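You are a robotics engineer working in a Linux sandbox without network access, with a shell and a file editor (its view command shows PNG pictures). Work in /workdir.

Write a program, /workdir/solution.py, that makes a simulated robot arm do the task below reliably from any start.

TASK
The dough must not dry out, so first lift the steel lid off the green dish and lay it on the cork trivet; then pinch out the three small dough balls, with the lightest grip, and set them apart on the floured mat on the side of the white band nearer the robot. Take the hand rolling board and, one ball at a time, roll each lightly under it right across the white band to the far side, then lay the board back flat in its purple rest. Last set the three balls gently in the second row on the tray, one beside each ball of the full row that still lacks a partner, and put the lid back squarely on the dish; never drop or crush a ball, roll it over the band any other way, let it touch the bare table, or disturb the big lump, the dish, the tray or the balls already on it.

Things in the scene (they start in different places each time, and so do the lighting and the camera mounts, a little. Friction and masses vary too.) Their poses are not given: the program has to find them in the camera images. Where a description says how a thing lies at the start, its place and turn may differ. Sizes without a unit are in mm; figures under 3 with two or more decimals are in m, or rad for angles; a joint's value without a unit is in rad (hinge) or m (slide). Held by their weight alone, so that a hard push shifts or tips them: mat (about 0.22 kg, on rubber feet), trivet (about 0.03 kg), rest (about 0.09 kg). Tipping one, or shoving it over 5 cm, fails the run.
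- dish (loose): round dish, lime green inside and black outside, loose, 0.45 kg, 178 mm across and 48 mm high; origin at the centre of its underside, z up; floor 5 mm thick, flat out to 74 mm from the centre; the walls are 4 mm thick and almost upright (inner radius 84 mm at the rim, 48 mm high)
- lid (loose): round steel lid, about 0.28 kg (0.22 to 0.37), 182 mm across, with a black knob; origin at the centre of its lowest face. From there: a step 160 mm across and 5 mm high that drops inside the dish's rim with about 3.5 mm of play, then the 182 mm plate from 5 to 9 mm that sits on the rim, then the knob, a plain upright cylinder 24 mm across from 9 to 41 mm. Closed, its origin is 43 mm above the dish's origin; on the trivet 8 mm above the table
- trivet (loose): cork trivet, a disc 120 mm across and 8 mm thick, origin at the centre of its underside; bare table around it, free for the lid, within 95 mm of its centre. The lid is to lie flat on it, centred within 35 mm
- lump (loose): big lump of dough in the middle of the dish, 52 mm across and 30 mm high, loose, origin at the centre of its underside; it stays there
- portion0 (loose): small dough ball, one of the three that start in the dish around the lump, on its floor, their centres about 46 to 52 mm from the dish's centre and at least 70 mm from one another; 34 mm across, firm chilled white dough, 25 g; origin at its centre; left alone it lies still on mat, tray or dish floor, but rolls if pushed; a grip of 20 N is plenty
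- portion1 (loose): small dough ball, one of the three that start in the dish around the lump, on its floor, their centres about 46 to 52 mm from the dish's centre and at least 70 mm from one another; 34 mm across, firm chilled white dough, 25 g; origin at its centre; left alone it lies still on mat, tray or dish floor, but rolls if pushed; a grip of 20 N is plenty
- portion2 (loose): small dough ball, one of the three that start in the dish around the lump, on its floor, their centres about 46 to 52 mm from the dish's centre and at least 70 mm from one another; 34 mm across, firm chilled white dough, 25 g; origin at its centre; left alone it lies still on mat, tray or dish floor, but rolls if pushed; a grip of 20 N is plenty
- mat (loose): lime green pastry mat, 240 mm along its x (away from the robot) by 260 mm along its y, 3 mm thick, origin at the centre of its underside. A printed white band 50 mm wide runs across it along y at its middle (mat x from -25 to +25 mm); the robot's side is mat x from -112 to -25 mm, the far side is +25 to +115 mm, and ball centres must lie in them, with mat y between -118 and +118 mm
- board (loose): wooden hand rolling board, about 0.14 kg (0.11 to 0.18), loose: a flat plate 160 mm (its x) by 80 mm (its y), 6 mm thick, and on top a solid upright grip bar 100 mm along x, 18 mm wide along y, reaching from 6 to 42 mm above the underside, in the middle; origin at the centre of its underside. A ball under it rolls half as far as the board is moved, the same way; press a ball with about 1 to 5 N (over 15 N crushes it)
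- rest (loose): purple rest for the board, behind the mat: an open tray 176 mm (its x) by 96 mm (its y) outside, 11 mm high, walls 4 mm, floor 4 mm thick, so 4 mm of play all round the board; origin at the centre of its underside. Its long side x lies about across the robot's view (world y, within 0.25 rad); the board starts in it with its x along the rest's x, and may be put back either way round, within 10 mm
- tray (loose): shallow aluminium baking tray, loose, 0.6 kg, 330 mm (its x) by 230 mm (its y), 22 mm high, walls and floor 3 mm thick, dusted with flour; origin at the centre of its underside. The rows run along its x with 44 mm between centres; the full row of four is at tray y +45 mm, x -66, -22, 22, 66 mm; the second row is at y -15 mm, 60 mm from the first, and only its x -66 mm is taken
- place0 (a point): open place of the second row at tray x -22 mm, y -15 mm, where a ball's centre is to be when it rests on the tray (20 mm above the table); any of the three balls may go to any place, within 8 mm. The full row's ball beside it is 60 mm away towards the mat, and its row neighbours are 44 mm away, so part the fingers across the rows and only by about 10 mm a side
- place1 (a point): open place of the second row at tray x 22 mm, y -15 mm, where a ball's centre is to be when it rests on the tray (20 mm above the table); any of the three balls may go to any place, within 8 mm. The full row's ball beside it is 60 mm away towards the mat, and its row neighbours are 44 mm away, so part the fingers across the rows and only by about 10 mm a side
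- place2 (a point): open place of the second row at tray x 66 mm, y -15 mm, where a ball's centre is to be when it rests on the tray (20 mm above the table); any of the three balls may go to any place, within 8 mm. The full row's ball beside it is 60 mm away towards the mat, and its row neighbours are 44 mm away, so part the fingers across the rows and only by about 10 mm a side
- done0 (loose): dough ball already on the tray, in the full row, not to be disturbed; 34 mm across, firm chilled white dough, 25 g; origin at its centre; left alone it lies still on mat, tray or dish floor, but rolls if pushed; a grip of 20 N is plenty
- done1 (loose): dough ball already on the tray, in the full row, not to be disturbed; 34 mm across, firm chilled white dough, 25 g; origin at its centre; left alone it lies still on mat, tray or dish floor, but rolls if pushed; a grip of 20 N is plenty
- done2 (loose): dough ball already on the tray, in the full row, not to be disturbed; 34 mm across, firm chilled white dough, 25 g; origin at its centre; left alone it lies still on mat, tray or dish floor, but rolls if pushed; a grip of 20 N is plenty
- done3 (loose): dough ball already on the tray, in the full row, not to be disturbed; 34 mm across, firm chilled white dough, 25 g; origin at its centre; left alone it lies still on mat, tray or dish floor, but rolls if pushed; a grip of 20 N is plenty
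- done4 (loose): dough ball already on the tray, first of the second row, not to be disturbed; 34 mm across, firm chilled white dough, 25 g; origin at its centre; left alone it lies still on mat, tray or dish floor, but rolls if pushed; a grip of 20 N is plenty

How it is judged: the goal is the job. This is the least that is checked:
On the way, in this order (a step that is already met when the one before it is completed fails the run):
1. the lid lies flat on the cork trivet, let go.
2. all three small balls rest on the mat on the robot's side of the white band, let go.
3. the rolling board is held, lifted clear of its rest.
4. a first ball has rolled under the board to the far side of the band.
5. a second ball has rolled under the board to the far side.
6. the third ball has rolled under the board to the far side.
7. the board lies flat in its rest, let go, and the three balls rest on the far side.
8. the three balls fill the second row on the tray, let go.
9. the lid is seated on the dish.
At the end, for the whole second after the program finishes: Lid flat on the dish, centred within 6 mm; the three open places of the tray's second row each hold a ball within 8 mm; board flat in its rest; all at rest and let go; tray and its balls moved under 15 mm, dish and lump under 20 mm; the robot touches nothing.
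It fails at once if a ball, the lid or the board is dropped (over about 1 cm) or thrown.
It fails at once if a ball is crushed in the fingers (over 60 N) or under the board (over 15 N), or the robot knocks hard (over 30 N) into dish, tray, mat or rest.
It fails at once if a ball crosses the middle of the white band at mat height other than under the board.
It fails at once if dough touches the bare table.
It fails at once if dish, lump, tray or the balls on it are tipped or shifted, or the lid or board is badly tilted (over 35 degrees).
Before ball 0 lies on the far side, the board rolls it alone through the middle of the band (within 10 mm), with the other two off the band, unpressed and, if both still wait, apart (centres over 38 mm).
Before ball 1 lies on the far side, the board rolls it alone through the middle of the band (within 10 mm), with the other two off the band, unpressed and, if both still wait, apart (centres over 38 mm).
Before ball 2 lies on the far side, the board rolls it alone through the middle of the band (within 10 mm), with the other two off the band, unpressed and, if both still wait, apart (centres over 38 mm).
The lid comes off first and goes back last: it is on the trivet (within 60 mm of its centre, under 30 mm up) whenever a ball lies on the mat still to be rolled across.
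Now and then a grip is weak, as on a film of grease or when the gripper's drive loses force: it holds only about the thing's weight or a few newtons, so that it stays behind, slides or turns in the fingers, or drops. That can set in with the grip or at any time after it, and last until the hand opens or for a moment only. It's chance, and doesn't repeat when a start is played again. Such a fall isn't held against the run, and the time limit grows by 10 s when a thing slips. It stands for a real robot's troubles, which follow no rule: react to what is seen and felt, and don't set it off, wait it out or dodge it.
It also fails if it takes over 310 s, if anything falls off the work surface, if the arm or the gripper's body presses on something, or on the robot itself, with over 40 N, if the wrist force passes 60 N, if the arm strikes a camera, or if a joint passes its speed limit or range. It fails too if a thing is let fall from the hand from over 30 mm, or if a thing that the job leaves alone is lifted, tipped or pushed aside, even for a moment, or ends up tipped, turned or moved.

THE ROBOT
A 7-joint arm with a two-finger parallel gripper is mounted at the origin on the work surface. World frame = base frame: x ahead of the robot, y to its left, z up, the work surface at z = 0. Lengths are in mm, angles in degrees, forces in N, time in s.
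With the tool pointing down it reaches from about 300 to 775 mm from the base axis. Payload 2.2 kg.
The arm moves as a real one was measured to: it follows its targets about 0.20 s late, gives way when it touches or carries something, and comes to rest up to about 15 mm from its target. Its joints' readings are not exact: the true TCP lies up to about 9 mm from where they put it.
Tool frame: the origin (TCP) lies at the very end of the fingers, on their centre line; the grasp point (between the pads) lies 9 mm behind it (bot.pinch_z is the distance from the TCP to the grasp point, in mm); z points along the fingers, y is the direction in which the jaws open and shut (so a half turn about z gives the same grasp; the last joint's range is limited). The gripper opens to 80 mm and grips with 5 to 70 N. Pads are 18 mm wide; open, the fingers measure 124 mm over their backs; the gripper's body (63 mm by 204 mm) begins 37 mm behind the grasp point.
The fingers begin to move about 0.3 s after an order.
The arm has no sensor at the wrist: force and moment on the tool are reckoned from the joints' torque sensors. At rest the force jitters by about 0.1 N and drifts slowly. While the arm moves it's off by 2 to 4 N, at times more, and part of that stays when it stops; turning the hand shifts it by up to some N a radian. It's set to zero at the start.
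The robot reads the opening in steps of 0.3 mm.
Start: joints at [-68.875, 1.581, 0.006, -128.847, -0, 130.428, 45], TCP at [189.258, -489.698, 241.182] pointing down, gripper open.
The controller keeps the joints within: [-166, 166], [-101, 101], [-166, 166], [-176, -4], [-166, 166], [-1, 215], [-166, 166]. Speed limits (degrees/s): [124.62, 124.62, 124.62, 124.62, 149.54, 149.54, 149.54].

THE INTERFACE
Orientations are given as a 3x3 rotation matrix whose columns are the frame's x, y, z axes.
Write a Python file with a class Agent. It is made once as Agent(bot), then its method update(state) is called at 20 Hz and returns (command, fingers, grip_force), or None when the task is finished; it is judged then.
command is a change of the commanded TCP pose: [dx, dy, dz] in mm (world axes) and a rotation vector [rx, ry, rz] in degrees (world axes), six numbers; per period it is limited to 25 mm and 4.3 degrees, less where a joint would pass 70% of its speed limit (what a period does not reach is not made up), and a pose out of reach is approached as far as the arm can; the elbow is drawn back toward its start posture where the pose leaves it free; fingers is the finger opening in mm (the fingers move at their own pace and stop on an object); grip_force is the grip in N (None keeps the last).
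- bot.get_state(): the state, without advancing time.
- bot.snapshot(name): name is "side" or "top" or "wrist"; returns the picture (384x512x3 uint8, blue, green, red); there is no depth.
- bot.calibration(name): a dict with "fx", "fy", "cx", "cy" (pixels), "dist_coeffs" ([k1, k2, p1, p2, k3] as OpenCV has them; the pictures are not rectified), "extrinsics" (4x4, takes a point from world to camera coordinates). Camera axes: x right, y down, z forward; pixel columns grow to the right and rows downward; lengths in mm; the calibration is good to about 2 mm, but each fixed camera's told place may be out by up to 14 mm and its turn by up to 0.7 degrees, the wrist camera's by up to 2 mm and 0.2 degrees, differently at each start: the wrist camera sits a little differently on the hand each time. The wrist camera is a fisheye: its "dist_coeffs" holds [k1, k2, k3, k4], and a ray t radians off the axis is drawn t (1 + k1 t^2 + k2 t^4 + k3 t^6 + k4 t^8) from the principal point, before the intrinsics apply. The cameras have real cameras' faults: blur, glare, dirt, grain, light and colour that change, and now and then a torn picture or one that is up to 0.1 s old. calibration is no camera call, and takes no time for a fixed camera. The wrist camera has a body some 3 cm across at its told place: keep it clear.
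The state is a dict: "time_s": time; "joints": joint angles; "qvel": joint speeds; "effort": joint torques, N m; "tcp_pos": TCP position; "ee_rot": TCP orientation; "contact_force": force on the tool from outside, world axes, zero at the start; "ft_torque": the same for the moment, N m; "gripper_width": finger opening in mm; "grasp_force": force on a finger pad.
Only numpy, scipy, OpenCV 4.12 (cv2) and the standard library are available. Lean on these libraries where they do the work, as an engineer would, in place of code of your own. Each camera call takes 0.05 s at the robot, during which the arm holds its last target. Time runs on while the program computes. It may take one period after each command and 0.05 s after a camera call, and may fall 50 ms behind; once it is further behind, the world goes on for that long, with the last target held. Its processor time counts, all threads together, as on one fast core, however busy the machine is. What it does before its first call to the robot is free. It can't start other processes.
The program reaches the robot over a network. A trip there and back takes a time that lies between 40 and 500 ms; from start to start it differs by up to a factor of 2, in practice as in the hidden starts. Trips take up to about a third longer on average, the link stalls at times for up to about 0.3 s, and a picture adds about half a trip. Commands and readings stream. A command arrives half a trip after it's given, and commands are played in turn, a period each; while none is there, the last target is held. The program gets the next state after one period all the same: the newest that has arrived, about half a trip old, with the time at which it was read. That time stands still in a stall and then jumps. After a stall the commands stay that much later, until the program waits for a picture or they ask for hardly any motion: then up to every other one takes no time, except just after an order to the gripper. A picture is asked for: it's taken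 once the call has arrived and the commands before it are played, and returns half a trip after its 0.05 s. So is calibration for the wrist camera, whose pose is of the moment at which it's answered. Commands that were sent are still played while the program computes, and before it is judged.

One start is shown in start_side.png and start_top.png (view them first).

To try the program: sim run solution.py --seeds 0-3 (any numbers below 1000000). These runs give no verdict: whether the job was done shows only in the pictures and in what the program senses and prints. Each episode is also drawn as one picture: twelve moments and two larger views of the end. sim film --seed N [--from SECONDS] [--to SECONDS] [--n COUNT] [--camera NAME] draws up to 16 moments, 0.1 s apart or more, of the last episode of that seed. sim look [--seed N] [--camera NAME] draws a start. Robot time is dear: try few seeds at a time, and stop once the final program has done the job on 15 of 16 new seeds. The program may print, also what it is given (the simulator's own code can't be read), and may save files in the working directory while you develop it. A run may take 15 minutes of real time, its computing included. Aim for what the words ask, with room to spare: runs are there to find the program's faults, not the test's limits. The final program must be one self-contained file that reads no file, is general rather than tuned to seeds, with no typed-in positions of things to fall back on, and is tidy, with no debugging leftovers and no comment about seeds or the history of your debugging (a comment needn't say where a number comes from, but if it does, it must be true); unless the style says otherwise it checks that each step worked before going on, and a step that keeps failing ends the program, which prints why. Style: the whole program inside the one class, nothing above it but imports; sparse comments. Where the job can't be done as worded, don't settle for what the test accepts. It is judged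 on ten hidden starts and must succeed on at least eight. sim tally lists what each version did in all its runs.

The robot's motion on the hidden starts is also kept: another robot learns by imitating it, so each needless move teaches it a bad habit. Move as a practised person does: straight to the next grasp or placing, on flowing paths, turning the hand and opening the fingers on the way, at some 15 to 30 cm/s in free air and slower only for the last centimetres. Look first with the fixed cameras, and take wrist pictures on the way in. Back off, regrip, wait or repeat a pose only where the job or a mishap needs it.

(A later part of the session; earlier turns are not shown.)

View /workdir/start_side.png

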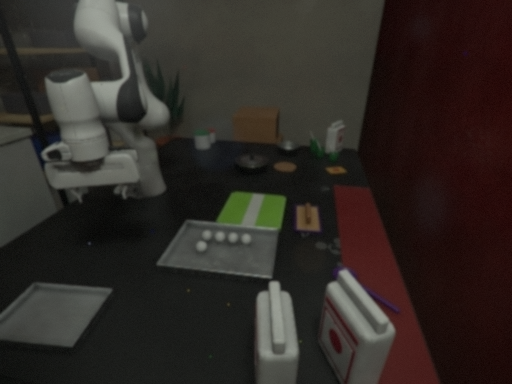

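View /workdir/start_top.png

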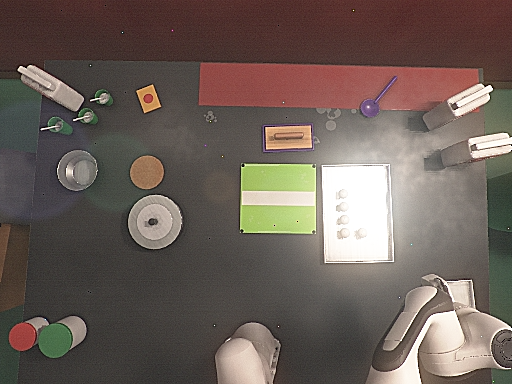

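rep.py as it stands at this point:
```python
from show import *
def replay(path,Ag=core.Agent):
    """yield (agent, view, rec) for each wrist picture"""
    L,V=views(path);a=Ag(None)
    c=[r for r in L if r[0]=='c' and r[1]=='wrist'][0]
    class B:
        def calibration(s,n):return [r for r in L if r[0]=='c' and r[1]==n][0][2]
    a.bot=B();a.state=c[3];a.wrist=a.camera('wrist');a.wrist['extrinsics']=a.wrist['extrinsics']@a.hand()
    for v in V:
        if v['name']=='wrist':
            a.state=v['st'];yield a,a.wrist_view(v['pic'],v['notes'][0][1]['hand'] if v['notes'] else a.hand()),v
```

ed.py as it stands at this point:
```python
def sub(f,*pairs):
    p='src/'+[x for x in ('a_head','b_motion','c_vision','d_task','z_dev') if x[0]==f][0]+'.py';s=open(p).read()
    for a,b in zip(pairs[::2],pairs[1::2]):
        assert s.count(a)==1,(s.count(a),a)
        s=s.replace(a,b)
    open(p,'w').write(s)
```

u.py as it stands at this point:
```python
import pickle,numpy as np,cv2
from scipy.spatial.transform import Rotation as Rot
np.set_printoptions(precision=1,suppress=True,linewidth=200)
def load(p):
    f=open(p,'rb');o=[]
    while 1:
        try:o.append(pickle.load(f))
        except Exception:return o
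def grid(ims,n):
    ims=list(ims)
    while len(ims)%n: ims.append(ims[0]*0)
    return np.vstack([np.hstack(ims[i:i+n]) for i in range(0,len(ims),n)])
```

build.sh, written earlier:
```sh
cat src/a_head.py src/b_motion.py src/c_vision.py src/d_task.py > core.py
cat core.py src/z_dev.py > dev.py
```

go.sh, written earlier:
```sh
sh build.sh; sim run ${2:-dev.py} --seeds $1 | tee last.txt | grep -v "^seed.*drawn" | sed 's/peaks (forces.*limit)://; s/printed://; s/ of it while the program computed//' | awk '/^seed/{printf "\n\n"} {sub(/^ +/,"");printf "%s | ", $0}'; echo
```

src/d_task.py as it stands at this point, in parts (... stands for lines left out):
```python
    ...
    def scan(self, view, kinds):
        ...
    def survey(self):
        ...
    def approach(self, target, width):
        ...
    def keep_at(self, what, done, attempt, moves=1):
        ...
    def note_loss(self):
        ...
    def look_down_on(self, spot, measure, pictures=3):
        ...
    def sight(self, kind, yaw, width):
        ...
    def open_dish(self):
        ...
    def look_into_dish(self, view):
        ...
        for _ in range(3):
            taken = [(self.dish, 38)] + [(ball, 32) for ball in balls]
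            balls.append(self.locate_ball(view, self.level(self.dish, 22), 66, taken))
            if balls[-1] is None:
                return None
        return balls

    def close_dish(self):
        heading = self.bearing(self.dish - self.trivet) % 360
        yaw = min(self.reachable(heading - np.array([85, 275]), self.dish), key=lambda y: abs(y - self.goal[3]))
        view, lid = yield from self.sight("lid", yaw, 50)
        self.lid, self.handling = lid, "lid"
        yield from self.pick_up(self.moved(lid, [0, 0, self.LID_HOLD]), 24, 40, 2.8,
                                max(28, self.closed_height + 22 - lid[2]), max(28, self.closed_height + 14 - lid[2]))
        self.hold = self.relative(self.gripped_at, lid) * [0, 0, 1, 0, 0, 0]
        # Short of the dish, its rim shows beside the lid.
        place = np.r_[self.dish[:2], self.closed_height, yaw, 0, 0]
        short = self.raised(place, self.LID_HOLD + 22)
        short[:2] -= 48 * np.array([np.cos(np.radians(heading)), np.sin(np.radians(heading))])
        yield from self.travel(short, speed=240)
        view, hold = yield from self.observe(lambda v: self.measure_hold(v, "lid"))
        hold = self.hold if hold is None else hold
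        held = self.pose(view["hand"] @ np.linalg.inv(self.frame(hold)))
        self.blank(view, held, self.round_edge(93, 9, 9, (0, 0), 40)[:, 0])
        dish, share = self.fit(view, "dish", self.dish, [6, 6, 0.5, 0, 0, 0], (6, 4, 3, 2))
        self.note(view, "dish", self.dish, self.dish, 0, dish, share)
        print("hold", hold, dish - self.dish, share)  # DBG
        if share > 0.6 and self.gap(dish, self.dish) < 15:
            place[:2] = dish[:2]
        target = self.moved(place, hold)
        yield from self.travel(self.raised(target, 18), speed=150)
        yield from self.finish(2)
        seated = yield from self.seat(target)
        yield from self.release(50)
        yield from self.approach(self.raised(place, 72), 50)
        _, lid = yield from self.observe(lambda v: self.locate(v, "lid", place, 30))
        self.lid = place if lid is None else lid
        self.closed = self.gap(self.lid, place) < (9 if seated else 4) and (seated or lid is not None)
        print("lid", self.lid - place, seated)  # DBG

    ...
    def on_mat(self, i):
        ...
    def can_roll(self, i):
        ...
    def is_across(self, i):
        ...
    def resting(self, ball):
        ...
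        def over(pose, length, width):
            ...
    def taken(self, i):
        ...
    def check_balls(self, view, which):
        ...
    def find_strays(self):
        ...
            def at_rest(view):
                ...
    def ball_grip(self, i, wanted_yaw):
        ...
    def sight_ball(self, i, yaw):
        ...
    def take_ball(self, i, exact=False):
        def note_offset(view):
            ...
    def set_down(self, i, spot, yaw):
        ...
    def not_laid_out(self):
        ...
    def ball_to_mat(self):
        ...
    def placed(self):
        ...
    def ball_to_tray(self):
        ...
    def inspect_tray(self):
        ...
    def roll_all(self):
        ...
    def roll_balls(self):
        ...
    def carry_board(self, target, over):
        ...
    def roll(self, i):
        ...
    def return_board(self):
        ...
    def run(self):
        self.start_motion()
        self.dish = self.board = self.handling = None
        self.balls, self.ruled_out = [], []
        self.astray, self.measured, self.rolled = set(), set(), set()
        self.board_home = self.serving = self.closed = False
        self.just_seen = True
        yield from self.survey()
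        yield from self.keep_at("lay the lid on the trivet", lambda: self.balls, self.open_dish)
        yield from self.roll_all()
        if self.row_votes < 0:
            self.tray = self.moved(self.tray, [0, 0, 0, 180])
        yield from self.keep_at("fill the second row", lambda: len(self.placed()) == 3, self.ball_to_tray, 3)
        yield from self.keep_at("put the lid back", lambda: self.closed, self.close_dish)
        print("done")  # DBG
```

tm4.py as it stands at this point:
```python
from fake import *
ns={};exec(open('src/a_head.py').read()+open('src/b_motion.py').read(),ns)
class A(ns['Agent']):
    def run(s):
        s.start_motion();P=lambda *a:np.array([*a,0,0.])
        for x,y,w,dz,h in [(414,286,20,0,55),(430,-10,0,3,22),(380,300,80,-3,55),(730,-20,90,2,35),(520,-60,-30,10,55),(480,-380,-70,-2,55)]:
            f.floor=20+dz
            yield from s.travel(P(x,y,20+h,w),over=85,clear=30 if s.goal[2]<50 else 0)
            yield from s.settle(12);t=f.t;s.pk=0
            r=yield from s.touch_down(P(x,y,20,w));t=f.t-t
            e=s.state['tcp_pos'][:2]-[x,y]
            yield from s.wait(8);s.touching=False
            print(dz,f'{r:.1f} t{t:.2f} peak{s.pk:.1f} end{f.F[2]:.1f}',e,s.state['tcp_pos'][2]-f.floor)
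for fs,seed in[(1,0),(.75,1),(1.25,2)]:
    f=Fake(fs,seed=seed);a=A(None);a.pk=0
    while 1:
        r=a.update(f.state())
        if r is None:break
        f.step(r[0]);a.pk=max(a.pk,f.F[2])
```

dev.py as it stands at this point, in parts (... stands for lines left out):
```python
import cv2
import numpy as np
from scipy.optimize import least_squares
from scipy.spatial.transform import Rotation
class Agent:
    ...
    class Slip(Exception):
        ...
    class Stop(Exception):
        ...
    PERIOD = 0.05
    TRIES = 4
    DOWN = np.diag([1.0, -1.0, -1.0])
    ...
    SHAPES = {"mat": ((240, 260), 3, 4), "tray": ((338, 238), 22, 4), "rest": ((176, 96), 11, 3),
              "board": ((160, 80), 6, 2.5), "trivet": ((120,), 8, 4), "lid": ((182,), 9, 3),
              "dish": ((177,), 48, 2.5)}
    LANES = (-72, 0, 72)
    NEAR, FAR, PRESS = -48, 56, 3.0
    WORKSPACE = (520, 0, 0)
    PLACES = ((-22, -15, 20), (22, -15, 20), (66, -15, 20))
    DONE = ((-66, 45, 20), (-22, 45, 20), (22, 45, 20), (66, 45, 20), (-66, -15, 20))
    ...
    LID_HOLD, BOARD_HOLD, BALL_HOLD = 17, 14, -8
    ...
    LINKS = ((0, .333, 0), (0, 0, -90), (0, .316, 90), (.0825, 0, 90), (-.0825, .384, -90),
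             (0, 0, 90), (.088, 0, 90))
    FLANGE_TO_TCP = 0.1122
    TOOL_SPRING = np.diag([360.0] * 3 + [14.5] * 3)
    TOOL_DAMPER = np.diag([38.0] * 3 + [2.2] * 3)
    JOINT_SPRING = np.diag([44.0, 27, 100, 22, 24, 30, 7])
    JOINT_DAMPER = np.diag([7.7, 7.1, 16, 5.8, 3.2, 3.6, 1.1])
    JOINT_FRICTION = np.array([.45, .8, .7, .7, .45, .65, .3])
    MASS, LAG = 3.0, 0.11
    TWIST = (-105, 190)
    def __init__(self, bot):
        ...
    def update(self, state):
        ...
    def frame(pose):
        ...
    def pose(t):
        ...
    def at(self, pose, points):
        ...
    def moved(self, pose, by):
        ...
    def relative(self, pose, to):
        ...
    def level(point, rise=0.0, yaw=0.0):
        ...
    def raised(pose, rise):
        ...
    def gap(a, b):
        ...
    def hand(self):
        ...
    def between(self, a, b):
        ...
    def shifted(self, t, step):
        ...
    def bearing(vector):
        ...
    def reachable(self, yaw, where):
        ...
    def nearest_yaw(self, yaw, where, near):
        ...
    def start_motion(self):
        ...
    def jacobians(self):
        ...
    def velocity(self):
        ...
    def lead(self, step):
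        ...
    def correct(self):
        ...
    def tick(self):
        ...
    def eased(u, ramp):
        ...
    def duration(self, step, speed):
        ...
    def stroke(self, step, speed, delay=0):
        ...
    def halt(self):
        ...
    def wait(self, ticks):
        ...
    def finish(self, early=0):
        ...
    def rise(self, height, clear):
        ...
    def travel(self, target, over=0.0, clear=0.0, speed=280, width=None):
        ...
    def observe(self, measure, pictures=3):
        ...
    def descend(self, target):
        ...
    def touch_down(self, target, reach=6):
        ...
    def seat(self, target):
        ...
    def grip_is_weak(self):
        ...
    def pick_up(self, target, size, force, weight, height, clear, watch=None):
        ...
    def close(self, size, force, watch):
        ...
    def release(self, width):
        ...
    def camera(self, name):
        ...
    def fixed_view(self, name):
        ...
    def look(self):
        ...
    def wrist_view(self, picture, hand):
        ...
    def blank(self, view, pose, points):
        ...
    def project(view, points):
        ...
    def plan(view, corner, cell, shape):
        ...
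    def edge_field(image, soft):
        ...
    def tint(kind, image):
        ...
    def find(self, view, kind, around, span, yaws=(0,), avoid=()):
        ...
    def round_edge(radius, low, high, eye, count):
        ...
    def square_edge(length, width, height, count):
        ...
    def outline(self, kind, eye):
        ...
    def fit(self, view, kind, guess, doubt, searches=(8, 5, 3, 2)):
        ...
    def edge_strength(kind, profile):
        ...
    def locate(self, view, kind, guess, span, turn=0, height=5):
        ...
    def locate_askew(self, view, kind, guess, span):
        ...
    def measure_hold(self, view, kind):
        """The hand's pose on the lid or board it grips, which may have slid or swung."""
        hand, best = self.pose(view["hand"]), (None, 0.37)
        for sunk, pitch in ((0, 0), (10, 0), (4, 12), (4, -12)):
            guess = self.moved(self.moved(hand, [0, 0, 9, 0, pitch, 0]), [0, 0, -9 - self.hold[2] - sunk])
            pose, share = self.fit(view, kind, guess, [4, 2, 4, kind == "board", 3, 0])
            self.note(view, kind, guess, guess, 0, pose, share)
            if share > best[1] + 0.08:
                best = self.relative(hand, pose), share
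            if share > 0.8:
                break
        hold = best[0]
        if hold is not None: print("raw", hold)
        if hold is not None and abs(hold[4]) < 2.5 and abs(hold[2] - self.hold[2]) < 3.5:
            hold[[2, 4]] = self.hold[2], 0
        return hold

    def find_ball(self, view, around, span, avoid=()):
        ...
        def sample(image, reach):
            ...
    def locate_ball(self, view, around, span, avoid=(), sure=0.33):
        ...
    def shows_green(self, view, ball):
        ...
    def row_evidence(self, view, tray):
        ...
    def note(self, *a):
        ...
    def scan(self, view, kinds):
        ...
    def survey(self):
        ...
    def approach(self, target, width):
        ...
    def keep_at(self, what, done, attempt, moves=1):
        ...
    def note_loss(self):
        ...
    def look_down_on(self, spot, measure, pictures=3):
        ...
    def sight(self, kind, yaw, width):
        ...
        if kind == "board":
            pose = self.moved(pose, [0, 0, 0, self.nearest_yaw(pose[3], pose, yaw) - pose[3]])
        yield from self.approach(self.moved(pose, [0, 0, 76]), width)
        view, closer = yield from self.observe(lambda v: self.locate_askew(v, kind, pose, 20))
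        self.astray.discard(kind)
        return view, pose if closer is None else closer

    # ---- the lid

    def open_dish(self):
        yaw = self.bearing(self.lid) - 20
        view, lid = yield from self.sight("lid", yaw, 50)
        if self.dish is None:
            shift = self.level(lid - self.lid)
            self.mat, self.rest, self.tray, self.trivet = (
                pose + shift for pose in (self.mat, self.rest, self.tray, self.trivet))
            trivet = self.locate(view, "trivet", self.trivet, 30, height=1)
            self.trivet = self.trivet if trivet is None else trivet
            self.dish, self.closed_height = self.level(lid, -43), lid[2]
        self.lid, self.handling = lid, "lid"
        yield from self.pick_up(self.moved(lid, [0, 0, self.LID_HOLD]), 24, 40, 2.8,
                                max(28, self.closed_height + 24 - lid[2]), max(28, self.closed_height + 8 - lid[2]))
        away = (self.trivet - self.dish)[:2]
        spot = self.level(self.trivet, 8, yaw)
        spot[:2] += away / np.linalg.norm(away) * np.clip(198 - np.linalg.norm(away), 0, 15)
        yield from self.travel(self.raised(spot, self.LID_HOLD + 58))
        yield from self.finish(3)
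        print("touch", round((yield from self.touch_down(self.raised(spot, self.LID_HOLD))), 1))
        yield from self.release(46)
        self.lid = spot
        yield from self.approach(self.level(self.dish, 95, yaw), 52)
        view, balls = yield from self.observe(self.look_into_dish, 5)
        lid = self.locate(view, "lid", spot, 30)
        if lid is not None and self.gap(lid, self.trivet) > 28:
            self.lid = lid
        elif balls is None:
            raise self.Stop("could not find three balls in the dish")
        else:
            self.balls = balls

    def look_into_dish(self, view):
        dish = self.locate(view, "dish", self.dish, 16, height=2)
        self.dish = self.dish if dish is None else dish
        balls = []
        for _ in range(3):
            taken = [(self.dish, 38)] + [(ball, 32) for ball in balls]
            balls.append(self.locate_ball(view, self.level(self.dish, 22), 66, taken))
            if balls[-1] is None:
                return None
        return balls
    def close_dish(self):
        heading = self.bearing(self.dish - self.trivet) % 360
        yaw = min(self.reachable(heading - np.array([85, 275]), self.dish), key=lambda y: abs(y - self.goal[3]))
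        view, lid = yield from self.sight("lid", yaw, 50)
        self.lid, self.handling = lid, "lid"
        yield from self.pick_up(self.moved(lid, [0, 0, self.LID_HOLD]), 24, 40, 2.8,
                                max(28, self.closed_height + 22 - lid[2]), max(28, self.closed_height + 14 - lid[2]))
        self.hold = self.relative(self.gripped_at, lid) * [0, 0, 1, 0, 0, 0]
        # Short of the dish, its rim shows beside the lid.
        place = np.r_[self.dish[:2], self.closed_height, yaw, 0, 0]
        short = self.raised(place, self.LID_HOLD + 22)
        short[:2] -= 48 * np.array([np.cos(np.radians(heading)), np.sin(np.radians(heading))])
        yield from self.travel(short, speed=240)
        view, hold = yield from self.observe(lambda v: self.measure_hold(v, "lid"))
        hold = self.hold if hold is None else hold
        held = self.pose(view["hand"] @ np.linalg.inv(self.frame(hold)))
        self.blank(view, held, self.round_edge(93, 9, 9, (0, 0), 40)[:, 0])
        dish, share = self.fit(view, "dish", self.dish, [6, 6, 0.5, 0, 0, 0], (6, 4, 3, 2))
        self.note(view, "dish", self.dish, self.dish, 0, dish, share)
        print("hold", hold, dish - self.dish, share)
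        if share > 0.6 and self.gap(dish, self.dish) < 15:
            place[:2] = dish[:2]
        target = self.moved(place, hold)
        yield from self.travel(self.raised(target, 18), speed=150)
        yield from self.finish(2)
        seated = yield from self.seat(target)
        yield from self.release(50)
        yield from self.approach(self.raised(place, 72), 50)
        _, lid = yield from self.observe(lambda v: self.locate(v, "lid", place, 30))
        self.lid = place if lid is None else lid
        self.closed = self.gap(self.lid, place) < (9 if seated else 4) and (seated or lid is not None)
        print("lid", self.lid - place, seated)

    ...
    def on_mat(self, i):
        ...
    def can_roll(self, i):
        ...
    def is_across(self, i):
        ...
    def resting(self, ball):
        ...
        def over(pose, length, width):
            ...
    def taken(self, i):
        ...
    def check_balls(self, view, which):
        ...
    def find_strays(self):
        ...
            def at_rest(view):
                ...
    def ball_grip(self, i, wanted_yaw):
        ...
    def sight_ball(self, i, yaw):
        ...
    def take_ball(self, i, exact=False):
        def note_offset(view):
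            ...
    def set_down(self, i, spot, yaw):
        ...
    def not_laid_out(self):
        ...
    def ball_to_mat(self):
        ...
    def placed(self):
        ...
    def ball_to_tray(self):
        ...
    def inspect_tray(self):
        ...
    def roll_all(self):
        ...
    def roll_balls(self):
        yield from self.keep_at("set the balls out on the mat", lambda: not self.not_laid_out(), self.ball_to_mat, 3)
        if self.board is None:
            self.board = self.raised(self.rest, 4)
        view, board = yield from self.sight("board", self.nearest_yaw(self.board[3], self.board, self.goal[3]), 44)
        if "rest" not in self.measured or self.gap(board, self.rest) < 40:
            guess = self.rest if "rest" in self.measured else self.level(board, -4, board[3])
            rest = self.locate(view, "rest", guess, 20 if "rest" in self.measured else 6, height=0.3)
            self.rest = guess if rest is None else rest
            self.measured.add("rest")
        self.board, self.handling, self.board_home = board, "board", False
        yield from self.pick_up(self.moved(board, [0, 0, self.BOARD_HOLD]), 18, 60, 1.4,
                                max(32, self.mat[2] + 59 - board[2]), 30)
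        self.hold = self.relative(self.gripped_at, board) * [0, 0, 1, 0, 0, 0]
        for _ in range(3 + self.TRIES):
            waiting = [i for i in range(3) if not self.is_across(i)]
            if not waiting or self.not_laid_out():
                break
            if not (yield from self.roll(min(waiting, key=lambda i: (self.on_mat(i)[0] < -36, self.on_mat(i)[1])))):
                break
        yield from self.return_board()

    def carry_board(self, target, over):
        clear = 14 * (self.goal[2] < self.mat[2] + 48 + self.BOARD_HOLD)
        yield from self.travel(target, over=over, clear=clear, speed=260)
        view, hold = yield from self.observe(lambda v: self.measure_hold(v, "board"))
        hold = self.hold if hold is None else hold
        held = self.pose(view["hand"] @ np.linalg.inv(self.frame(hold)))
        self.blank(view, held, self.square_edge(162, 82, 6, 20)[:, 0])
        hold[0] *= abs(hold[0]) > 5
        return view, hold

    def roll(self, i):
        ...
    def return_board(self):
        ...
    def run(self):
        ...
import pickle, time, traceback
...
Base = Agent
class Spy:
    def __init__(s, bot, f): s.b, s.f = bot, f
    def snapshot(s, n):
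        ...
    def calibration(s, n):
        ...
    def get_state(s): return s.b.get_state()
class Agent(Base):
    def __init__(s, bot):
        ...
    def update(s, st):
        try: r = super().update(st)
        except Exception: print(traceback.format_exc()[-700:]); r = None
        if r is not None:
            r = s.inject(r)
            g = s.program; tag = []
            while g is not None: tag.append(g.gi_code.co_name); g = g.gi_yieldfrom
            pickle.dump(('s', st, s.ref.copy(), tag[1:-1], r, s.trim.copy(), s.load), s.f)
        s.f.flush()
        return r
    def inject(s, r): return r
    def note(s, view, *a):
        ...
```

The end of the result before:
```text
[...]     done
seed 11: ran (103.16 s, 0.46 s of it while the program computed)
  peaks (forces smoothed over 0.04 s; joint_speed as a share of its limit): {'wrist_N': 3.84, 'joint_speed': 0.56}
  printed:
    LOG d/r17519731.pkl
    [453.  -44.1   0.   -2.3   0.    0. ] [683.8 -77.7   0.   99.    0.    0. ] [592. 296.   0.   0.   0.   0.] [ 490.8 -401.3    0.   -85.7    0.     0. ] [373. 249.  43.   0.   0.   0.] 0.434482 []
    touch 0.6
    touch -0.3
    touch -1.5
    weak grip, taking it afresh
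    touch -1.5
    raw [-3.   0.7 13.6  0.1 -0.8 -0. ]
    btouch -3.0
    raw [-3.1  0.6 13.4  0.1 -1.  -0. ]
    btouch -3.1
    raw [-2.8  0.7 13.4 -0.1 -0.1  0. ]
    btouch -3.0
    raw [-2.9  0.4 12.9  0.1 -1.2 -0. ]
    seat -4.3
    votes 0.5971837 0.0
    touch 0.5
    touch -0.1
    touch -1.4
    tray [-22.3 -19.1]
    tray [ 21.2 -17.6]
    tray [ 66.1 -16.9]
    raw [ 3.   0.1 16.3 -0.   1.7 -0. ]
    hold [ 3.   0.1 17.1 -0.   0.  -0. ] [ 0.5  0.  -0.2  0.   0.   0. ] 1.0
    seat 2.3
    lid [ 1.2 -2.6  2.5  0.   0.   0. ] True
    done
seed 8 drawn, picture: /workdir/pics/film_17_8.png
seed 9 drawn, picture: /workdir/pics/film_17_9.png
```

```bash
cd /workdir && sh build.sh && cat > lidan.py <<'EOF'
from rep import *
import sys
np.set_printoptions(precision=1,suppress=True,linewidth=200)
ims=[]
for name in sys.argv[1:]:
    path='d/'+name+'.pkl'
    L=load(path)
    S=[r for r in L if r[0]=='s']
    cl=[r for r in S if 'close_dish' in r[3]]
    op=[r for r in S if 'open_dish' in r[3] and 'close' in r[3]]
    def hp(r): 
        t=np.eye(4);t[:3,:3]=r[1]['ee_rot']@np.diag([1,-1,-1]);t[:3,3]=r[1]['tcp_pos'];return A.pose(t)
    print(name,'first grip',hp(op[0]),hp(op[-1]))
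    g=[r for r in cl if 'close' in r[3]]; print(' second grip',hp(g[0]),hp(g[-1]), 'ref',g[0][2])
    se=[r for r in cl if 'seat' in r[3]]
    prev=None
    for r in se:
        k='touch_down' in r[3]
        if prev is not None and k!=('touch_down' in prev[3]): print('  switch',hp(prev),prev[2])
        prev=r
    print('  end',hp(se[-1]),se[-1][2])
    for a,v,rec in replay(path):
        for t,view,kind,guess,rough,score,pose,share in rec['notes']:
            if kind in('lid','dish'): print(f'   {t:.1f} {kind}',pose,round(share,2),'hand',A.pose(view['hand']))
        ks=[n[2] for n in rec['notes']]
        if ks and ks[0]=='lid' and ks[-1]=='dish':
            im=cv2.resize(rec['pic'],None,fx=2,fy=2,interpolation=cv2.INTER_CUBIC)
            for t,view,kind,guess,rough,score,pose,share in rec['notes']: draw(im,view,kind,pose,(0,0,255),2)
            ims.append(im[:600,100:900])
cv2.imwrite('m.png',grid(ims,2))
EOF
python3 lidan.py r17519192 r17519988 r17519954 r17519731
```

View /workdir/m.png

```text
r17519192 first grip [412.8 343.3  66.6  19.3   0.1   0.3] [413.  343.6  61.   19.2   0.2   0.1]
 second grip [602.8 391.5  32.7 110.1   0.7  -0.2] [602.7 392.9  29.2 110.6  -0.2  -0. ] ref [601.9 393.6  29.4 110.5   0.    0. ]
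  switch [414.7 337.5  65.8 110.7   0.2  -0.1] [414.7 338.7  61.2 110.5   0.    0. ]
  switch [411.1 340.3  63.3 110.7   0.3   0.2] [409.  338.2  64.7 110.5   0.    0. ]
  end [411.5 340.6  63.4 110.6   0.1  -0.2] [410.8 340.3  56.8 110.5   0.    0. ]
   5.5 lid [413.7 343.1  45.2  19.4   0.    0. ] 0.89 hand [410.4 339.1 108.8  19.9  -0.1  -0.1]
   12.7 dish [413.3 343.3   3.6   0.    0.    0. ] 0.87 hand [413.2 345.   97.5  19.7   0.    0. ]
   12.7 lid [601.1 400.9  14.3  19.4   0.    0. ] 0.85 hand [413.2 345.   97.5  19.7   0.    0. ]
   90.8 lid [601.9 393.6  12.4 110.5   0.    0. ] 0.85 hand [600.1 394.8  84.1 110.4  -0.    0.1]
   94.3 lid [459.4 359.7  67.  111.2   1.6  -0.1] 0.83 hand [460.  356.8  84.1 111.2   0.3  -0.1]
   94.3 dish [413.9 342.1   3.7   0.    0.    0. ] 1.0 hand [460.  356.8  84.1 111.2   0.3  -0.1]
   99.1 lid [411.4 342.7  45.8 110.5   0.    0. ] 0.82 hand [413.3 342.  117.8 110.3  -0.3   0. ]
r17519988 first grip [393.1 303.8  67.6  17.7  -0.    0.3] [394.2 304.8  62.1  17.7  -0.   -0.1]
 second grip [601.5 411.6  32.6 122.6   0.7  -0. ] [601.2 412.8  28.9 123.   -0.2   0. ] ref [600.5 413.7  28.9 122.9   0.    0. ]
  end [394.1 302.6  63.  122.9   0.1  -0.1] [393.9 303.3  58.1 122.9   0.    0. ]
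   4.8 lid [394.6 304.8  44.7  18.    0.    0. ] 0.88 hand [399.2 311.5 110.7  17.6   0.4   0.7]
   12.2 dish [394.1 305.4   3.2   0.    0.    0. ] 1.0 hand [394.  307.1  96.8  18.1   0.1   0.3]
   12.2 lid [599.  419.9  14.2  18.    0.    0. ] 0.81 hand [394.  307.1  96.8  18.1   0.1   0.3]
   93.5 lid [600.5 413.7  11.9 122.9   0.    0. ] 0.88 hand [599.1 412.6  82.8 123.    0.1   0.2]
   97.3 lid [437.6 332.   68.  123.4   0.7  -0.1] 0.91 hand [437.3 328.7  84.7 123.4  -0.1  -0.1]
   97.3 dish [394.2 306.8   3.3   0.    0.    0. ] 1.0 hand [437.3 328.7  84.7 123.4  -0.1  -0.1]
   100.7 lid [395.1 305.6  45.5 122.9   0.    0. ] 0.84 hand [395.1 305.1 116.7 122.6   0.    0. ]
r17519954 first grip [419.6 261.   65.4  12.3  -0.    0.3] [419.7 261.7  60.5  12.2  -0.1  -0.3]
 second grip [614.3 389.2  30.8 -61.3  -0.1  -0.1] [614.6 390.3  27.8 -61.2  -0.1   0. ] ref [614.3 390.8  27.7 -61.4   0.    0. ]
  end [420.1 257.1  61.5 -61.4   0.    0.2] [419.8 257.3  56.5 -61.4   0.   -0. ]
   4.5 lid [419.9 262.1  43.6  12.5   0.    0. ] 0.92 hand [413.6 263.4 111.5  12.1   0.4   0.7]
   11.8 dish [419.2 262.3   1.8   0.    0.    0. ] 1.0 hand [420.  264.4  96.5  12.4   0.1   0.4]
   11.8 lid [610.7 398.2  11.7  12.5   0.    0. ] 0.83 hand [420.  264.4  96.5  12.4   0.1   0.4]
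   93.5 lid [614.3 390.8  10.7 -61.4   0.    0. ] 0.86 hand [611.1 389.2  81.  -61.1   0.1  -0.2]
   97.1 lid [461.1 293.1  66.  -61.1  -1.2   0. ] 0.93 hand [460.3 290.   82.5 -61.1  -0.4   0. ]
   97.1 dish [420.4 260.7   0.3   0.    0.    0. ] 1.0 hand [460.3 290.   82.5 -61.1  -0.4   0. ]
   100.4 lid [421.4 259.1  43.4 -61.4   0.    0. ] 0.89 hand [421.2 259.9 116.8 -61.4   0.    0.1]
r17519731 first grip [395.7 250.1  64.7  13.4   0.1   0.2] [395.6 251.5  60.1  13.5  -0.   -0.2]
 second grip [620.2 296.   30.5 -72.5  -0.7   0.2] [619.8 298.5  27.4 -72.9   0.1   0.1] ref [619.3 298.8  27.3 -72.6   0.    0. ]
  end [397.5 247.3  63.9 -72.6  -0.1   0.1] [397.2 247.9  59.1 -72.6   0.   -0. ]
   4.5 lid [396.  251.6  44.2  13.7   0.    0. ] 0.88 hand [372.3 246.8 112.   13.3   0.4   0.9]
   11.7 dish [395.7 250.8   2.8   0.    0.    0. ] 1.0 hand [396.4 252.6  96.5  13.9   0.1   0.1]
   11.7 lid [619.  305.3  12.7  13.7   0.    0. ] 0.83 hand [396.4 252.6  96.5  13.9   0.1   0.1]
   95.1 lid [619.3 298.8  10.3 -72.6   0.    0. ] 0.86 hand [617.7 299.   81.6 -72.5   0.1  -0.1]
   98.7 lid [442.7 264.5  67.9 -72.2  -1.9   0.1] 0.95 hand [443.5 262.2  84.2 -72.2  -0.2   0.1]
   98.7 dish [396.3 250.8   2.6   0.    0.    0. ] 1.0 hand [443.5 262.2  84.2 -72.2  -0.2   0.1]
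   101.8 lid [397.4 248.2  46.7 -72.6   0.    0. ] 0.79 hand [397.3 248.7 116.5 -72.9  -0.1  -0. ]
```

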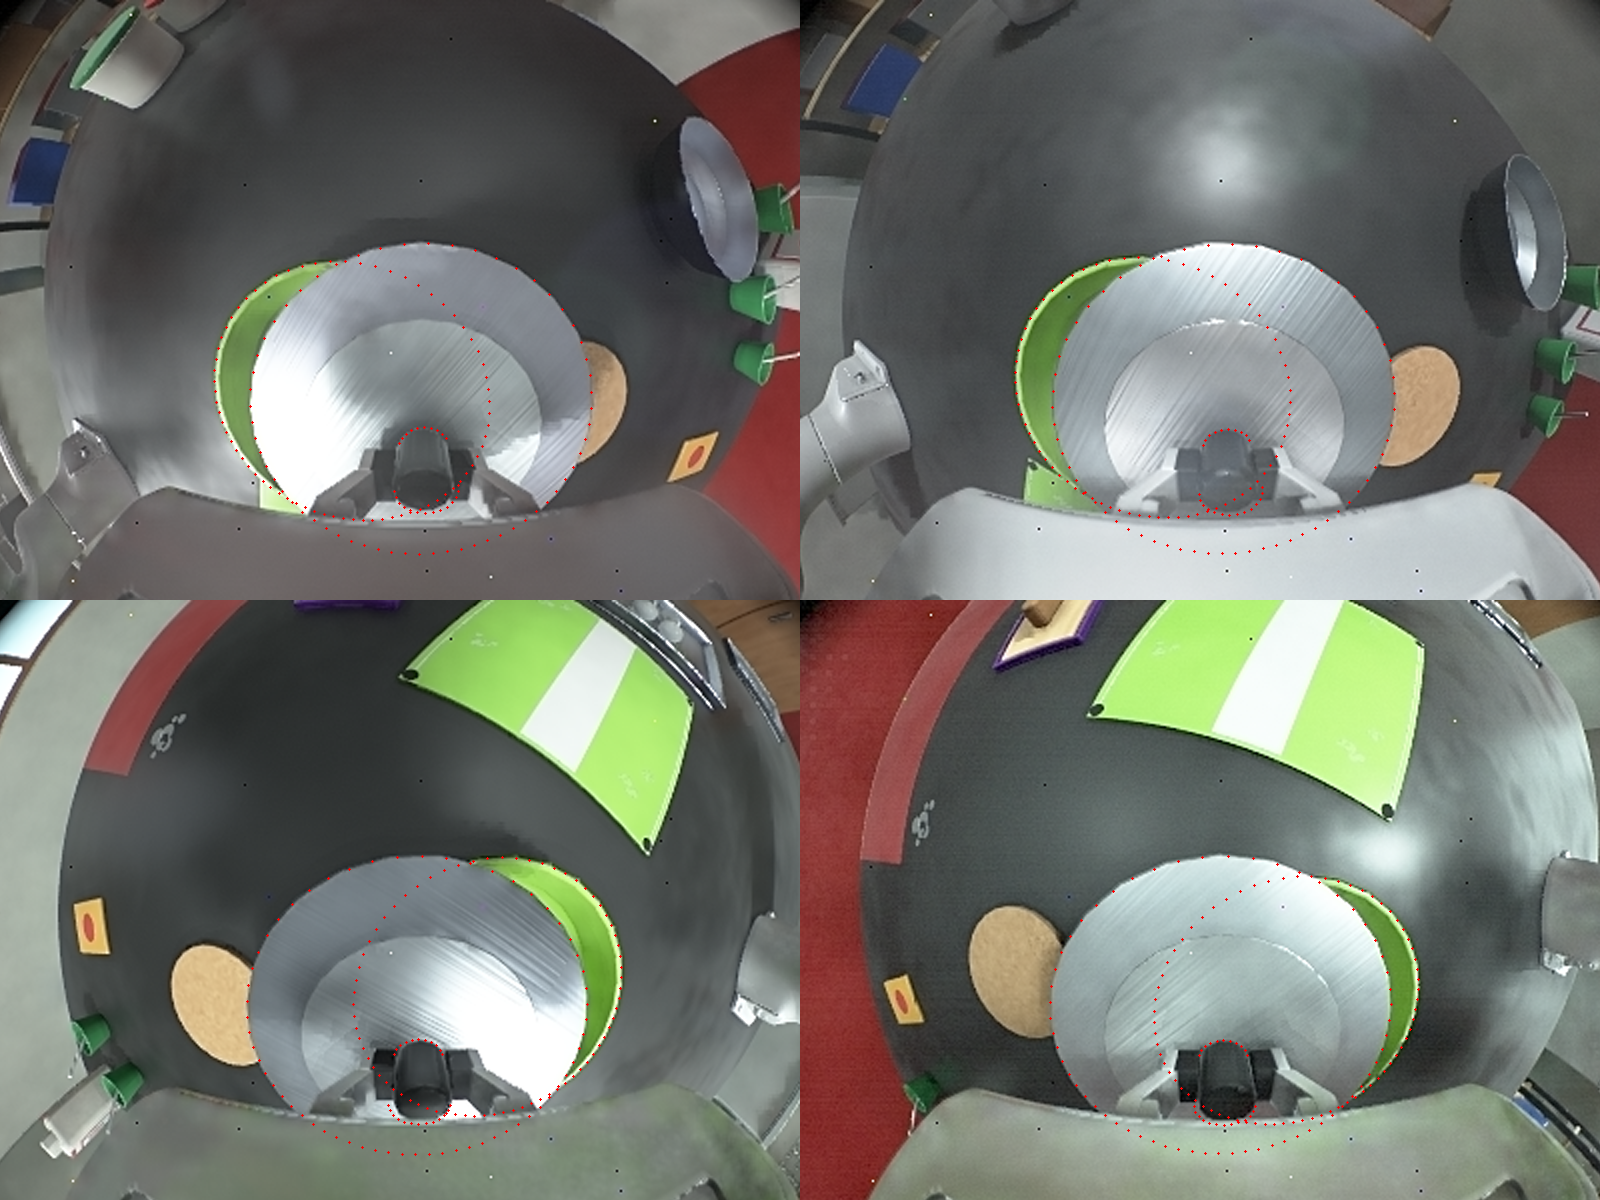

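```bash
cd /workdir && cat > lidan2.py <<'EOF'
from rep import *
import sys
np.set_printoptions(precision=1,suppress=True,linewidth=200)
for name in sys.argv[1:]:
    path='d/'+name+'.pkl'
    for a,v,rec in replay(path):
        ks=[n[2] for n in rec['notes']]
        if ks and ks[0]=='lid' and ks[-1]=='dish':
            lid=rec['notes'][-2][6]; d0=rec['notes'][-1][3]; hand=a.pose(v['hand'])
            a.blank(v,lid,a.round_edge(93,9,9,(0,0),40)[:,0])
            print(name,'lid',lid,'first',d0)
            for dz in (0.5,0.05):
                d,s=a.fit(v,'dish',d0,[6,6,dz,0,0,0],(6,4,3,2)); print('  plain',dz,d,s,'tcp',d[:2]+hand[:2]-lid[:2])
                T=np.eye(4); R=a.frame(np.r_[0,0,0,lid[3],0,0])[:3,:3]@a.frame(lid)[:3,:3].T
                h=v['hand'].copy(); h[:3,:3]=R@h[:3,:3]
                w=dict(v,hand=h,extrinsics=a.wrist['extrinsics']@np.linalg.inv(h))
                l2=a.pose(h@np.linalg.inv(v['hand'])@a.frame(lid))
                d,s=a.fit(w,'dish',d0,[6,6,dz,0,0,0],(6,4,3,2)); print('  level',dz,d,s,'tcp',d[:2]+hand[:2]-l2[:2])
EOF
python3 lidan2.py r17519192 r17519988 r17519954 r17519731
```

```text
r17519192 lid [459.4 359.7  67.  111.2   1.6  -0.1] first [413.3 343.3   3.6   0.    0.    0. ]
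  plain 0.5 [413.8 342.    3.7   0.    0.    0. ] 1.0 tcp [414.5 339.1]
  level 0.5 [412.6 343.2   3.5   0.    0.    0. ] 0.9259259259259259 tcp [413.4 339.9]
  plain 0.05 [413.7 341.9   3.6   0.    0.    0. ] 0.9615384615384616 tcp [414.4 339. ]
  level 0.05 [412.6 343.2   3.6   0.    0.    0. ] 0.9259259259259259 tcp [413.5 339.9]
r17519988 lid [437.6 332.   68.  123.4   0.7  -0.1] first [394.1 305.4   3.2   0.    0.    0. ]
  plain 0.5 [394.2 306.8   3.3   0.    0.    0. ] 1.0 tcp [393.9 303.5]
  level 0.5 [393.4 307.2   3.1   0.    0.    0. ] 0.9629629629629629 tcp [393.1 303.7]
  plain 0.05 [394.2 306.8   3.2   0.    0.    0. ] 1.0 tcp [393.8 303.5]
  level 0.05 [393.5 307.3   3.2   0.    0.    0. ] 0.9629629629629629 tcp [393.2 303.8]
r17519954 lid [461.1 293.1  66.  -61.1  -1.2   0. ] first [419.2 262.3   1.8   0.    0.    0. ]
  plain 0.5 [420.7 260.8   0.6   0.    0.    0. ] 1.0 tcp [420.  257.7]
  level 0.5 [421.3 262.6   1.8   0.    0.    0. ] 1.0 tcp [420.7 259.2]
  plain 0.05 [421.8 261.5   1.8   0.    0.    0. ] 1.0 tcp [421.  258.4]
  level 0.05 [421.3 262.6   1.8   0.    0.    0. ] 1.0 tcp [420.7 259.2]
r17519731 lid [442.7 264.5  67.9 -72.2  -1.9   0.1] first [395.7 250.8   2.8   0.    0.    0. ]
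  plain 0.5 [396.2 250.8   2.6   0.    0.    0. ] 1.0 tcp [397.  248.4]
  level 0.5 [395.8 252.9   2.9   0.    0.    0. ] 1.0 tcp [396.8 250. ]
  plain 0.05 [396.4 250.9   2.8   0.    0.    0. ] 1.0 tcp [397.2 248.5]
  level 0.05 [395.7 252.8   2.8   0.    0.    0. ] 1.0 tcp [396.7 250. ]
```

```bash
cd /workdir && cat > e2.py <<'EOF'
from ed import sub
sub('c',
'''        hold = best[0]
        if hold is not None: print("raw", hold)  # DBG
        if hold is not None and abs(hold[4]) < 2.5 and abs(hold[2] - self.hold[2]) < 3.5:
            hold[[2, 4]] = self.hold[2], 0
        return hold
''','''        return best[0]
''')
sub('d',
'''    # ---- the lid
''','''    def check_hold(self, kind):
        """Look at the thing in the hand; returns the view with it blanked out, the hold and its pose."""
        view, hold = yield from self.observe(lambda v: self.measure_hold(v, kind))
        print("raw", hold)  # DBG
        hold = self.hold.copy() if hold is None else hold
        held = self.pose(view["hand"] @ np.linalg.inv(self.frame(hold)))
        self.blank(view, held, self.outline(kind, np.zeros(3))[:, 0] * [1.02, 1.02, 1])
        if abs(hold[4]) < 2.5 and abs(hold[2] - self.hold[2]) < 3.5:
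            hold[[2, 4]] = self.hold[2], 0
        return view, hold, held

    def lies_at(self, pose, place, within):
        return self.gap(pose, place) < within and abs(pose[2] - place[2]) < 4 and not pose[4:].any()

    # ---- the lid
''',
'''        self.lid, self.handling = lid, "lid"
        yield from self.pick_up(self.moved(lid, [0, 0, self.LID_HOLD]), 24, 40, 2.8,
                                max(28, self.closed_height + 24 - lid[2]), max(28, self.closed_height + 8 - lid[2]))
        away = (self.trivet - self.dish)[:2]
        spot = self.level(self.trivet, 8, yaw)
        spot[:2] += away / np.linalg.norm(away) * np.clip(198 - np.linalg.norm(away), 0, 15)
        yield from self.travel(self.raised(spot, self.LID_HOLD + 58))
        yield from self.finish(3)
        _t = yield from self.touch_down(self.raised(spot, self.LID_HOLD))
        print("touch", round(_t, 1))  # DBG
        yield from self.release(46)
        self.lid = spot
        yield from self.approach(self.level(self.dish, 95, yaw), 52)
        view, balls = yield from self.observe(self.look_into_dish, 5)
        lid = self.locate(view, "lid", spot, 30)
''','''        self.lid = lid
        away = (self.trivet - self.dish)[:2]
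        spot = self.level(self.trivet, 8, yaw)
        spot[:2] += away / np.linalg.norm(away) * np.clip(198 - np.linalg.norm(away), 0, 15)
        if not self.lies_at(lid, spot, 10):
            yield from self.take_lid()
            yield from self.travel(self.raised(spot, self.LID_HOLD + 58))
            yield from self.finish(3)
            _t = yield from self.touch_down(self.raised(spot, self.LID_HOLD))
            print("touch", round(_t, 1))  # DBG
            yield from self.release(46)
            self.lid = spot
        yield from self.approach(self.level(self.dish, 95, yaw), 52)
        view, balls = yield from self.observe(self.look_into_dish, 5)
        lid = self.locate(view, "lid", spot, 30)
''',
'''    def open_dish(self):
''','''    def take_lid(self):
        self.handling, below_rim = "lid", self.closed_height - self.lid[2]
        yield from self.pick_up(self.moved(self.lid, [0, 0, self.LID_HOLD]), 24, 40, 2.8,
                                max(28, below_rim + 22), max(28, below_rim + 14))
        self.hold = self.relative(self.gripped_at, self.lid) * [0, 0, 1, 0, 0, 0]

    def open_dish(self):
''',
'''        view, lid = yield from self.sight("lid", yaw, 50)
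        self.lid, self.handling = lid, "lid"
        yield from self.pick_up(self.moved(lid, [0, 0, self.LID_HOLD]), 24, 40, 2.8,
                                max(28, self.closed_height + 22 - lid[2]), max(28, self.closed_height + 14 - lid[2]))
        self.hold = self.relative(self.gripped_at, lid) * [0, 0, 1, 0, 0, 0]
        # Short of the dish, its rim shows beside the lid.
        place = np.r_[self.dish[:2], self.closed_height, yaw, 0, 0]
''','''        place = np.r_[self.dish[:2], self.closed_height, yaw, 0, 0]
        _, self.lid = yield from self.sight("lid", yaw, 50)
        if self.lies_at(self.lid, place, 3.5):
            self.closed = True
            return
        yield from self.take_lid()
        # Short of the dish, its rim shows beside the lid.
''',
'''        view, hold = yield from self.observe(lambda v: self.measure_hold(v, "lid"))
        hold = self.hold if hold is None else hold
        held = self.pose(view["hand"] @ np.linalg.inv(self.frame(hold)))
        self.blank(view, held, self.round_edge(93, 9, 9, (0, 0), 40)[:, 0])
''','''        view, hold, held = yield from self.check_hold("lid")
        if not hold[4]:
            # The lid hangs level, so the tilt it seems to have is the error of the whole view.
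            view["extrinsics"] = view["extrinsics"] @ self.frame(held) @ np.linalg.inv(
                self.frame(self.level(held, 0, held[3])))
''',
'''        yield from self.travel(self.raised(target, 18), speed=150)
        yield from self.finish(2)
''','''        yield from self.travel(self.raised(target, 18), speed=150)
        yield from self.finish()
''',
'''        view, hold = yield from self.observe(lambda v: self.measure_hold(v, "board"))
        hold = self.hold if hold is None else hold
        held = self.pose(view["hand"] @ np.linalg.inv(self.frame(hold)))
        self.blank(view, held, self.square_edge(162, 82, 6, 20)[:, 0])
''','''        view, hold, _ = yield from self.check_hold("board")
''',
'''        self.board, self.handling, self.board_home = board, "board", False
''','''        self.board, self.handling = board, "board"
        self.board_home = all(map(self.is_across, range(3))) and self.lies_at(board, self.raised(self.rest, 4), 3)
        if self.board_home:
            return
''')
sub('z','''    def inject(s, r): return r
''','''    FAULTS = []
    def inject(s, r):
        """FAULTS: (function, ticks after the grip); each opens the fingers once for a moment."""
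        g = s.program; tag = []
        while g is not None: tag.append(g.gi_code.co_name); g = g.gi_yieldfrom
        s.age = getattr(s, 'age', 0) + 1 if s.held_width else 0
        if getattr(s, 'left', 0) > 0:
            s.left -= 1
            return r[0], s.wide, r[2]
        if s.FAULTS and s.FAULTS[0][0] in tag and s.age == s.FAULTS[0][1]:
            print('INJECT', s.FAULTS.pop(0), round(s.state['time_s'], 1), s.state['tcp_pos']); s.left, s.wide = 5, s.held_width + 3
        return r
''')
EOF
python3 e2.py && sh build.sh && cat > inj.sh <<'EOF'
# inj.sh seed "faults"
sed "s/FAULTS = \[\]/FAULTS = $2/" dev.py > inj$1.py
sim run inj$1.py --seeds $1 > inj$1.txt 2>&1
EOF
cat > cmp.sh <<'EOF'
cat "$@" | sed 's/peaks (forces.*limit)://; s/printed://; s/ of it while the program computed//' | awk '/^seed.*ran|^seed.*fail/{printf "\n\n"} {sub(/^ +/,"");printf "%s | ", $0}'; echo
EOF
cat > dips.py <<'EOF'
from u import *
import glob,sys
for p in sys.argv[1:]:
    S=[r for r in load('d/'+p+'.pkl') if r[0]=='s']
    run=[]
    for r in S:
        st=r[1]
        weak=r[4][1]==0 and 'close' not in r[3] and st['grasp_force']<0.75*r[4][2]
        if weak: run.append(r)
        elif run: print(p,f"{run[0][1]['time_s']:.1f}",len(run),run[0][3][-3:],'force',round(min(x[1]['grasp_force'] for x in run),1),'/',run[0][4][2]);run=[]
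EOF
python3 dips.py r16226112 r16809924 r16810342 r16810013 r17180490 r17180579 r17519192 r17519988 r17519954 r17519731; sh go.sh 37,57,62
```

```text
r16226112 5.4 14 ['open_dish', 'take_lid', 'grasp'] force 0.0 / 40
r16226112 12.8 12 ['ball_to_mat', 'take_ball', 'grasp'] force 0.0 / 5
r16226112 21.8 12 ['ball_to_mat', 'take_ball', 'grasp'] force 0.0 / 5
r16226112 30.0 12 ['ball_to_mat', 'take_ball', 'grasp'] force 0.0 / 5
r16226112 38.3 14 ['roll_balls', 'take_board', 'grasp'] force 0.0 / 60
r16226112 39.2 11 ['retry', 'recover', 'touch_down'] force 32.0 / 60
r16226112 42.5 14 ['roll_balls', 'take_board', 'grasp'] force 0.0 / 60
r16226112 71.7 12 ['ball_to_tray', 'take_ball', 'grasp'] force 0.0 / 5
r16226112 72.5 11 ['retry', 'recover', 'touch_down'] force 2.0 / 5
r16226112 75.6 12 ['ball_to_tray', 'take_ball', 'grasp'] force 0.0 / 5
r16226112 84.8 12 ['ball_to_tray', 'take_ball', 'grasp'] force 0.0 / 5
r16226112 93.9 12 ['ball_to_tray', 'take_ball', 'grasp'] force 0.0 / 5
r16226112 104.4 14 ['close_dish', 'take_lid', 'grasp'] force 0.0 / 40
r16809924 6.2 3 ['open_dish', 'pick_up', 'touch_down'] force 12.9 / 40
r16809924 82.3 5 ['take_ball', 'pick_up', 'touch_down'] force 1.0 / 5
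r16810342 73.2 4 ['take_ball', 'pick_up', 'touch_down'] force 2.1 / 5
r17180490 37.5 23 ['roll_balls', 'pick_up', 'touch_down'] force 7.9 / 60
r17519954 22.7 6 ['take_ball', 'pick_up', 'touch_down'] force 1.2 / 5
r17519954 34.8 4 ['ball_to_mat', 'set_down', 'touch_down'] force 2.2 / 5
r17519731 30.2 12 ['take_ball', 'pick_up', 'touch_down'] force 0.6 / 5


seed 37: ran (105.37 s, 0.56 s) | {'wrist_N': 4.76, 'joint_speed': 0.54} |  | LOG d/r18039497.pkl | [452.3 -71.9   0.   -2.3   0.    0. ] [680.1 -33.7   0.   78.    0.    0. ] [524. 460.   0.   0.   0.   0.] [ 423.3 -442.8    0.   -60.5    0.     0. ] [373. 342.  43.   0.   0.   0.] 0.4136456 ['lid'] | touch 0.2 | touch 0.6 | touch -1.5 | touch -1.5 | raw [-1.7 -0.2 14.4 -0.2 -0.9  0. ] | btouch -1.0 | raw [-1.5 -0.1 14.5 -0.3 -1.1  0. ] | btouch -1.2 | raw [-1.5 -0.2 14.5 -0.4 -0.8  0. ] | btouch -1.1 | raw [-2.6 -0.3 14.4 -0.2 -0.7  0. ] | seat -0.2 | done balls [-0.   0.5  0.7  0.6 -0.3  0.6] | touch 0.1 | weak grip, taking it afresh | touch 1.9 | touch -0.5 | done balls [] | tray None | tray None | tray None | raw [ 2.  -1.4 15.9  0.   0.8  0. ] | hold [ 2.  -1.4 17.3  0.   0.   0. ] [ 1.6 -0.7 -0.3  0.   0.   0. ] 1.0 | seat 2.8 | lid [ 0.6 -2.5  0.7 -0.   0.   0. ] True | done | 

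seed 57: ran (98.89 s, 0.62 s) | {'wrist_N': 3.74, 'joint_speed': 0.54} |  | LOG d/r18039156.pkl | [451.1  12.5   0.    1.5   0.    0. ] [676.   18.6   0.   90.    0.    0. ] [640. 324.   0.   0.   0.   0.] [ 552.5 -329.9    0.   -88.8    0.     0. ] [406. 264.  43.   0.   0.   0.] -0.739262 [] | touch -0.6 | touch -0.1 | touch -1.7 | touch -1.9 | raw [-2.3  0.2 16.2  0.1 -1.3 -0. ] | btouch 2.0 | raw [-2.1  0.3 16.4  0.2 -0.9 -0. ] | btouch 1.9 | raw [-2.3  0.3 16.4  0.2 -1.2 -0. ] | btouch 2.0 | raw [-2.6  0.1 16.6 -0.1 -1.4  0. ] | seat -0.2 | done balls [ 0.1 -0.1 -0.4 -0.5  0.   0.4  0.9  1.   1.4 -0.2] | touch -1.4 | touch -0.9 | touch -1.4 | done balls [ 0.4 -0.1  1.  -1.   0.8 -0. ] | tray [ 20.5 -16.5] | tray [-23.3 -17.7] | tray [ 63.3 -14.7] | raw [ 2.  -1.1 15.8 -0.   1.2 -0. ] | hold [ 2.  -1.1 17.  -0.   0.  -0. ] [-0.7 -2.6  0.4  0.   0.   0. ] 1.0 | seat -0.1 | lid [ 1.3 -1.1  0.2  0.   0.   0. ] True | done | 

seed 62: ran (103.77 s, 0.54 s) | {'wrist_N': 4.75, 'joint_speed': 0.51} |  | LOG d/r18039501.pkl | [427.1  -6.3   0.   -2.3   0.    0. ] [651.9  11.    0.   99.    0.    0. ] [608. 312.   0.   0.   0.   0.] [ 445.7 -436.     0.    79.2    0.     0. ] [382. 282.  43.   0.   0.   0.] -0.6930021 [] | touch 1.2 | touch 0.7 | touch -0.9 | touch -2.8 | raw [-2.5 -0.3 16.2 -0.1 -1.2  0. ] | btouch 1.2 | raw [-2.5 -0.2 16.3 -0.3 -1.2  0. ] | btouch 1.1 | raw [-2.2 -0.4 16.1 -0.5 -0.4  0. ] | btouch 1.3 | raw [-2.5 -0.4 16.1 -0.4 -1.4  0. ] | seat -0.2 | done balls [ 0.1 -0.3 -1.2 -1.4  1.   0.1  0.5 -1.2 -0.5 -0.7] | touch -1.6 | weak grip, taking it afresh | touch -1.7 | touch -1.2 | done balls [ 0.1  0.4 -0.8 -0.6  1.  -0.2 -0.8 -0.1] | tray [ 67.2 -13.8] | tray [ 22.8 -14.7] | tray [-21.5 -15.9] | raw [-1.1  0.1 17.4  0.   0.4  0. ] | hold [-1.1  0.1 17.2  0.   0.   0. ] [ 1.4 -1.7  0.   0.   0.   0. ] 1.0 | seat 0.6 | lid [ 1.3 -0.4  0.6  0.   0.   0. ] True | done | 3 run |
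```

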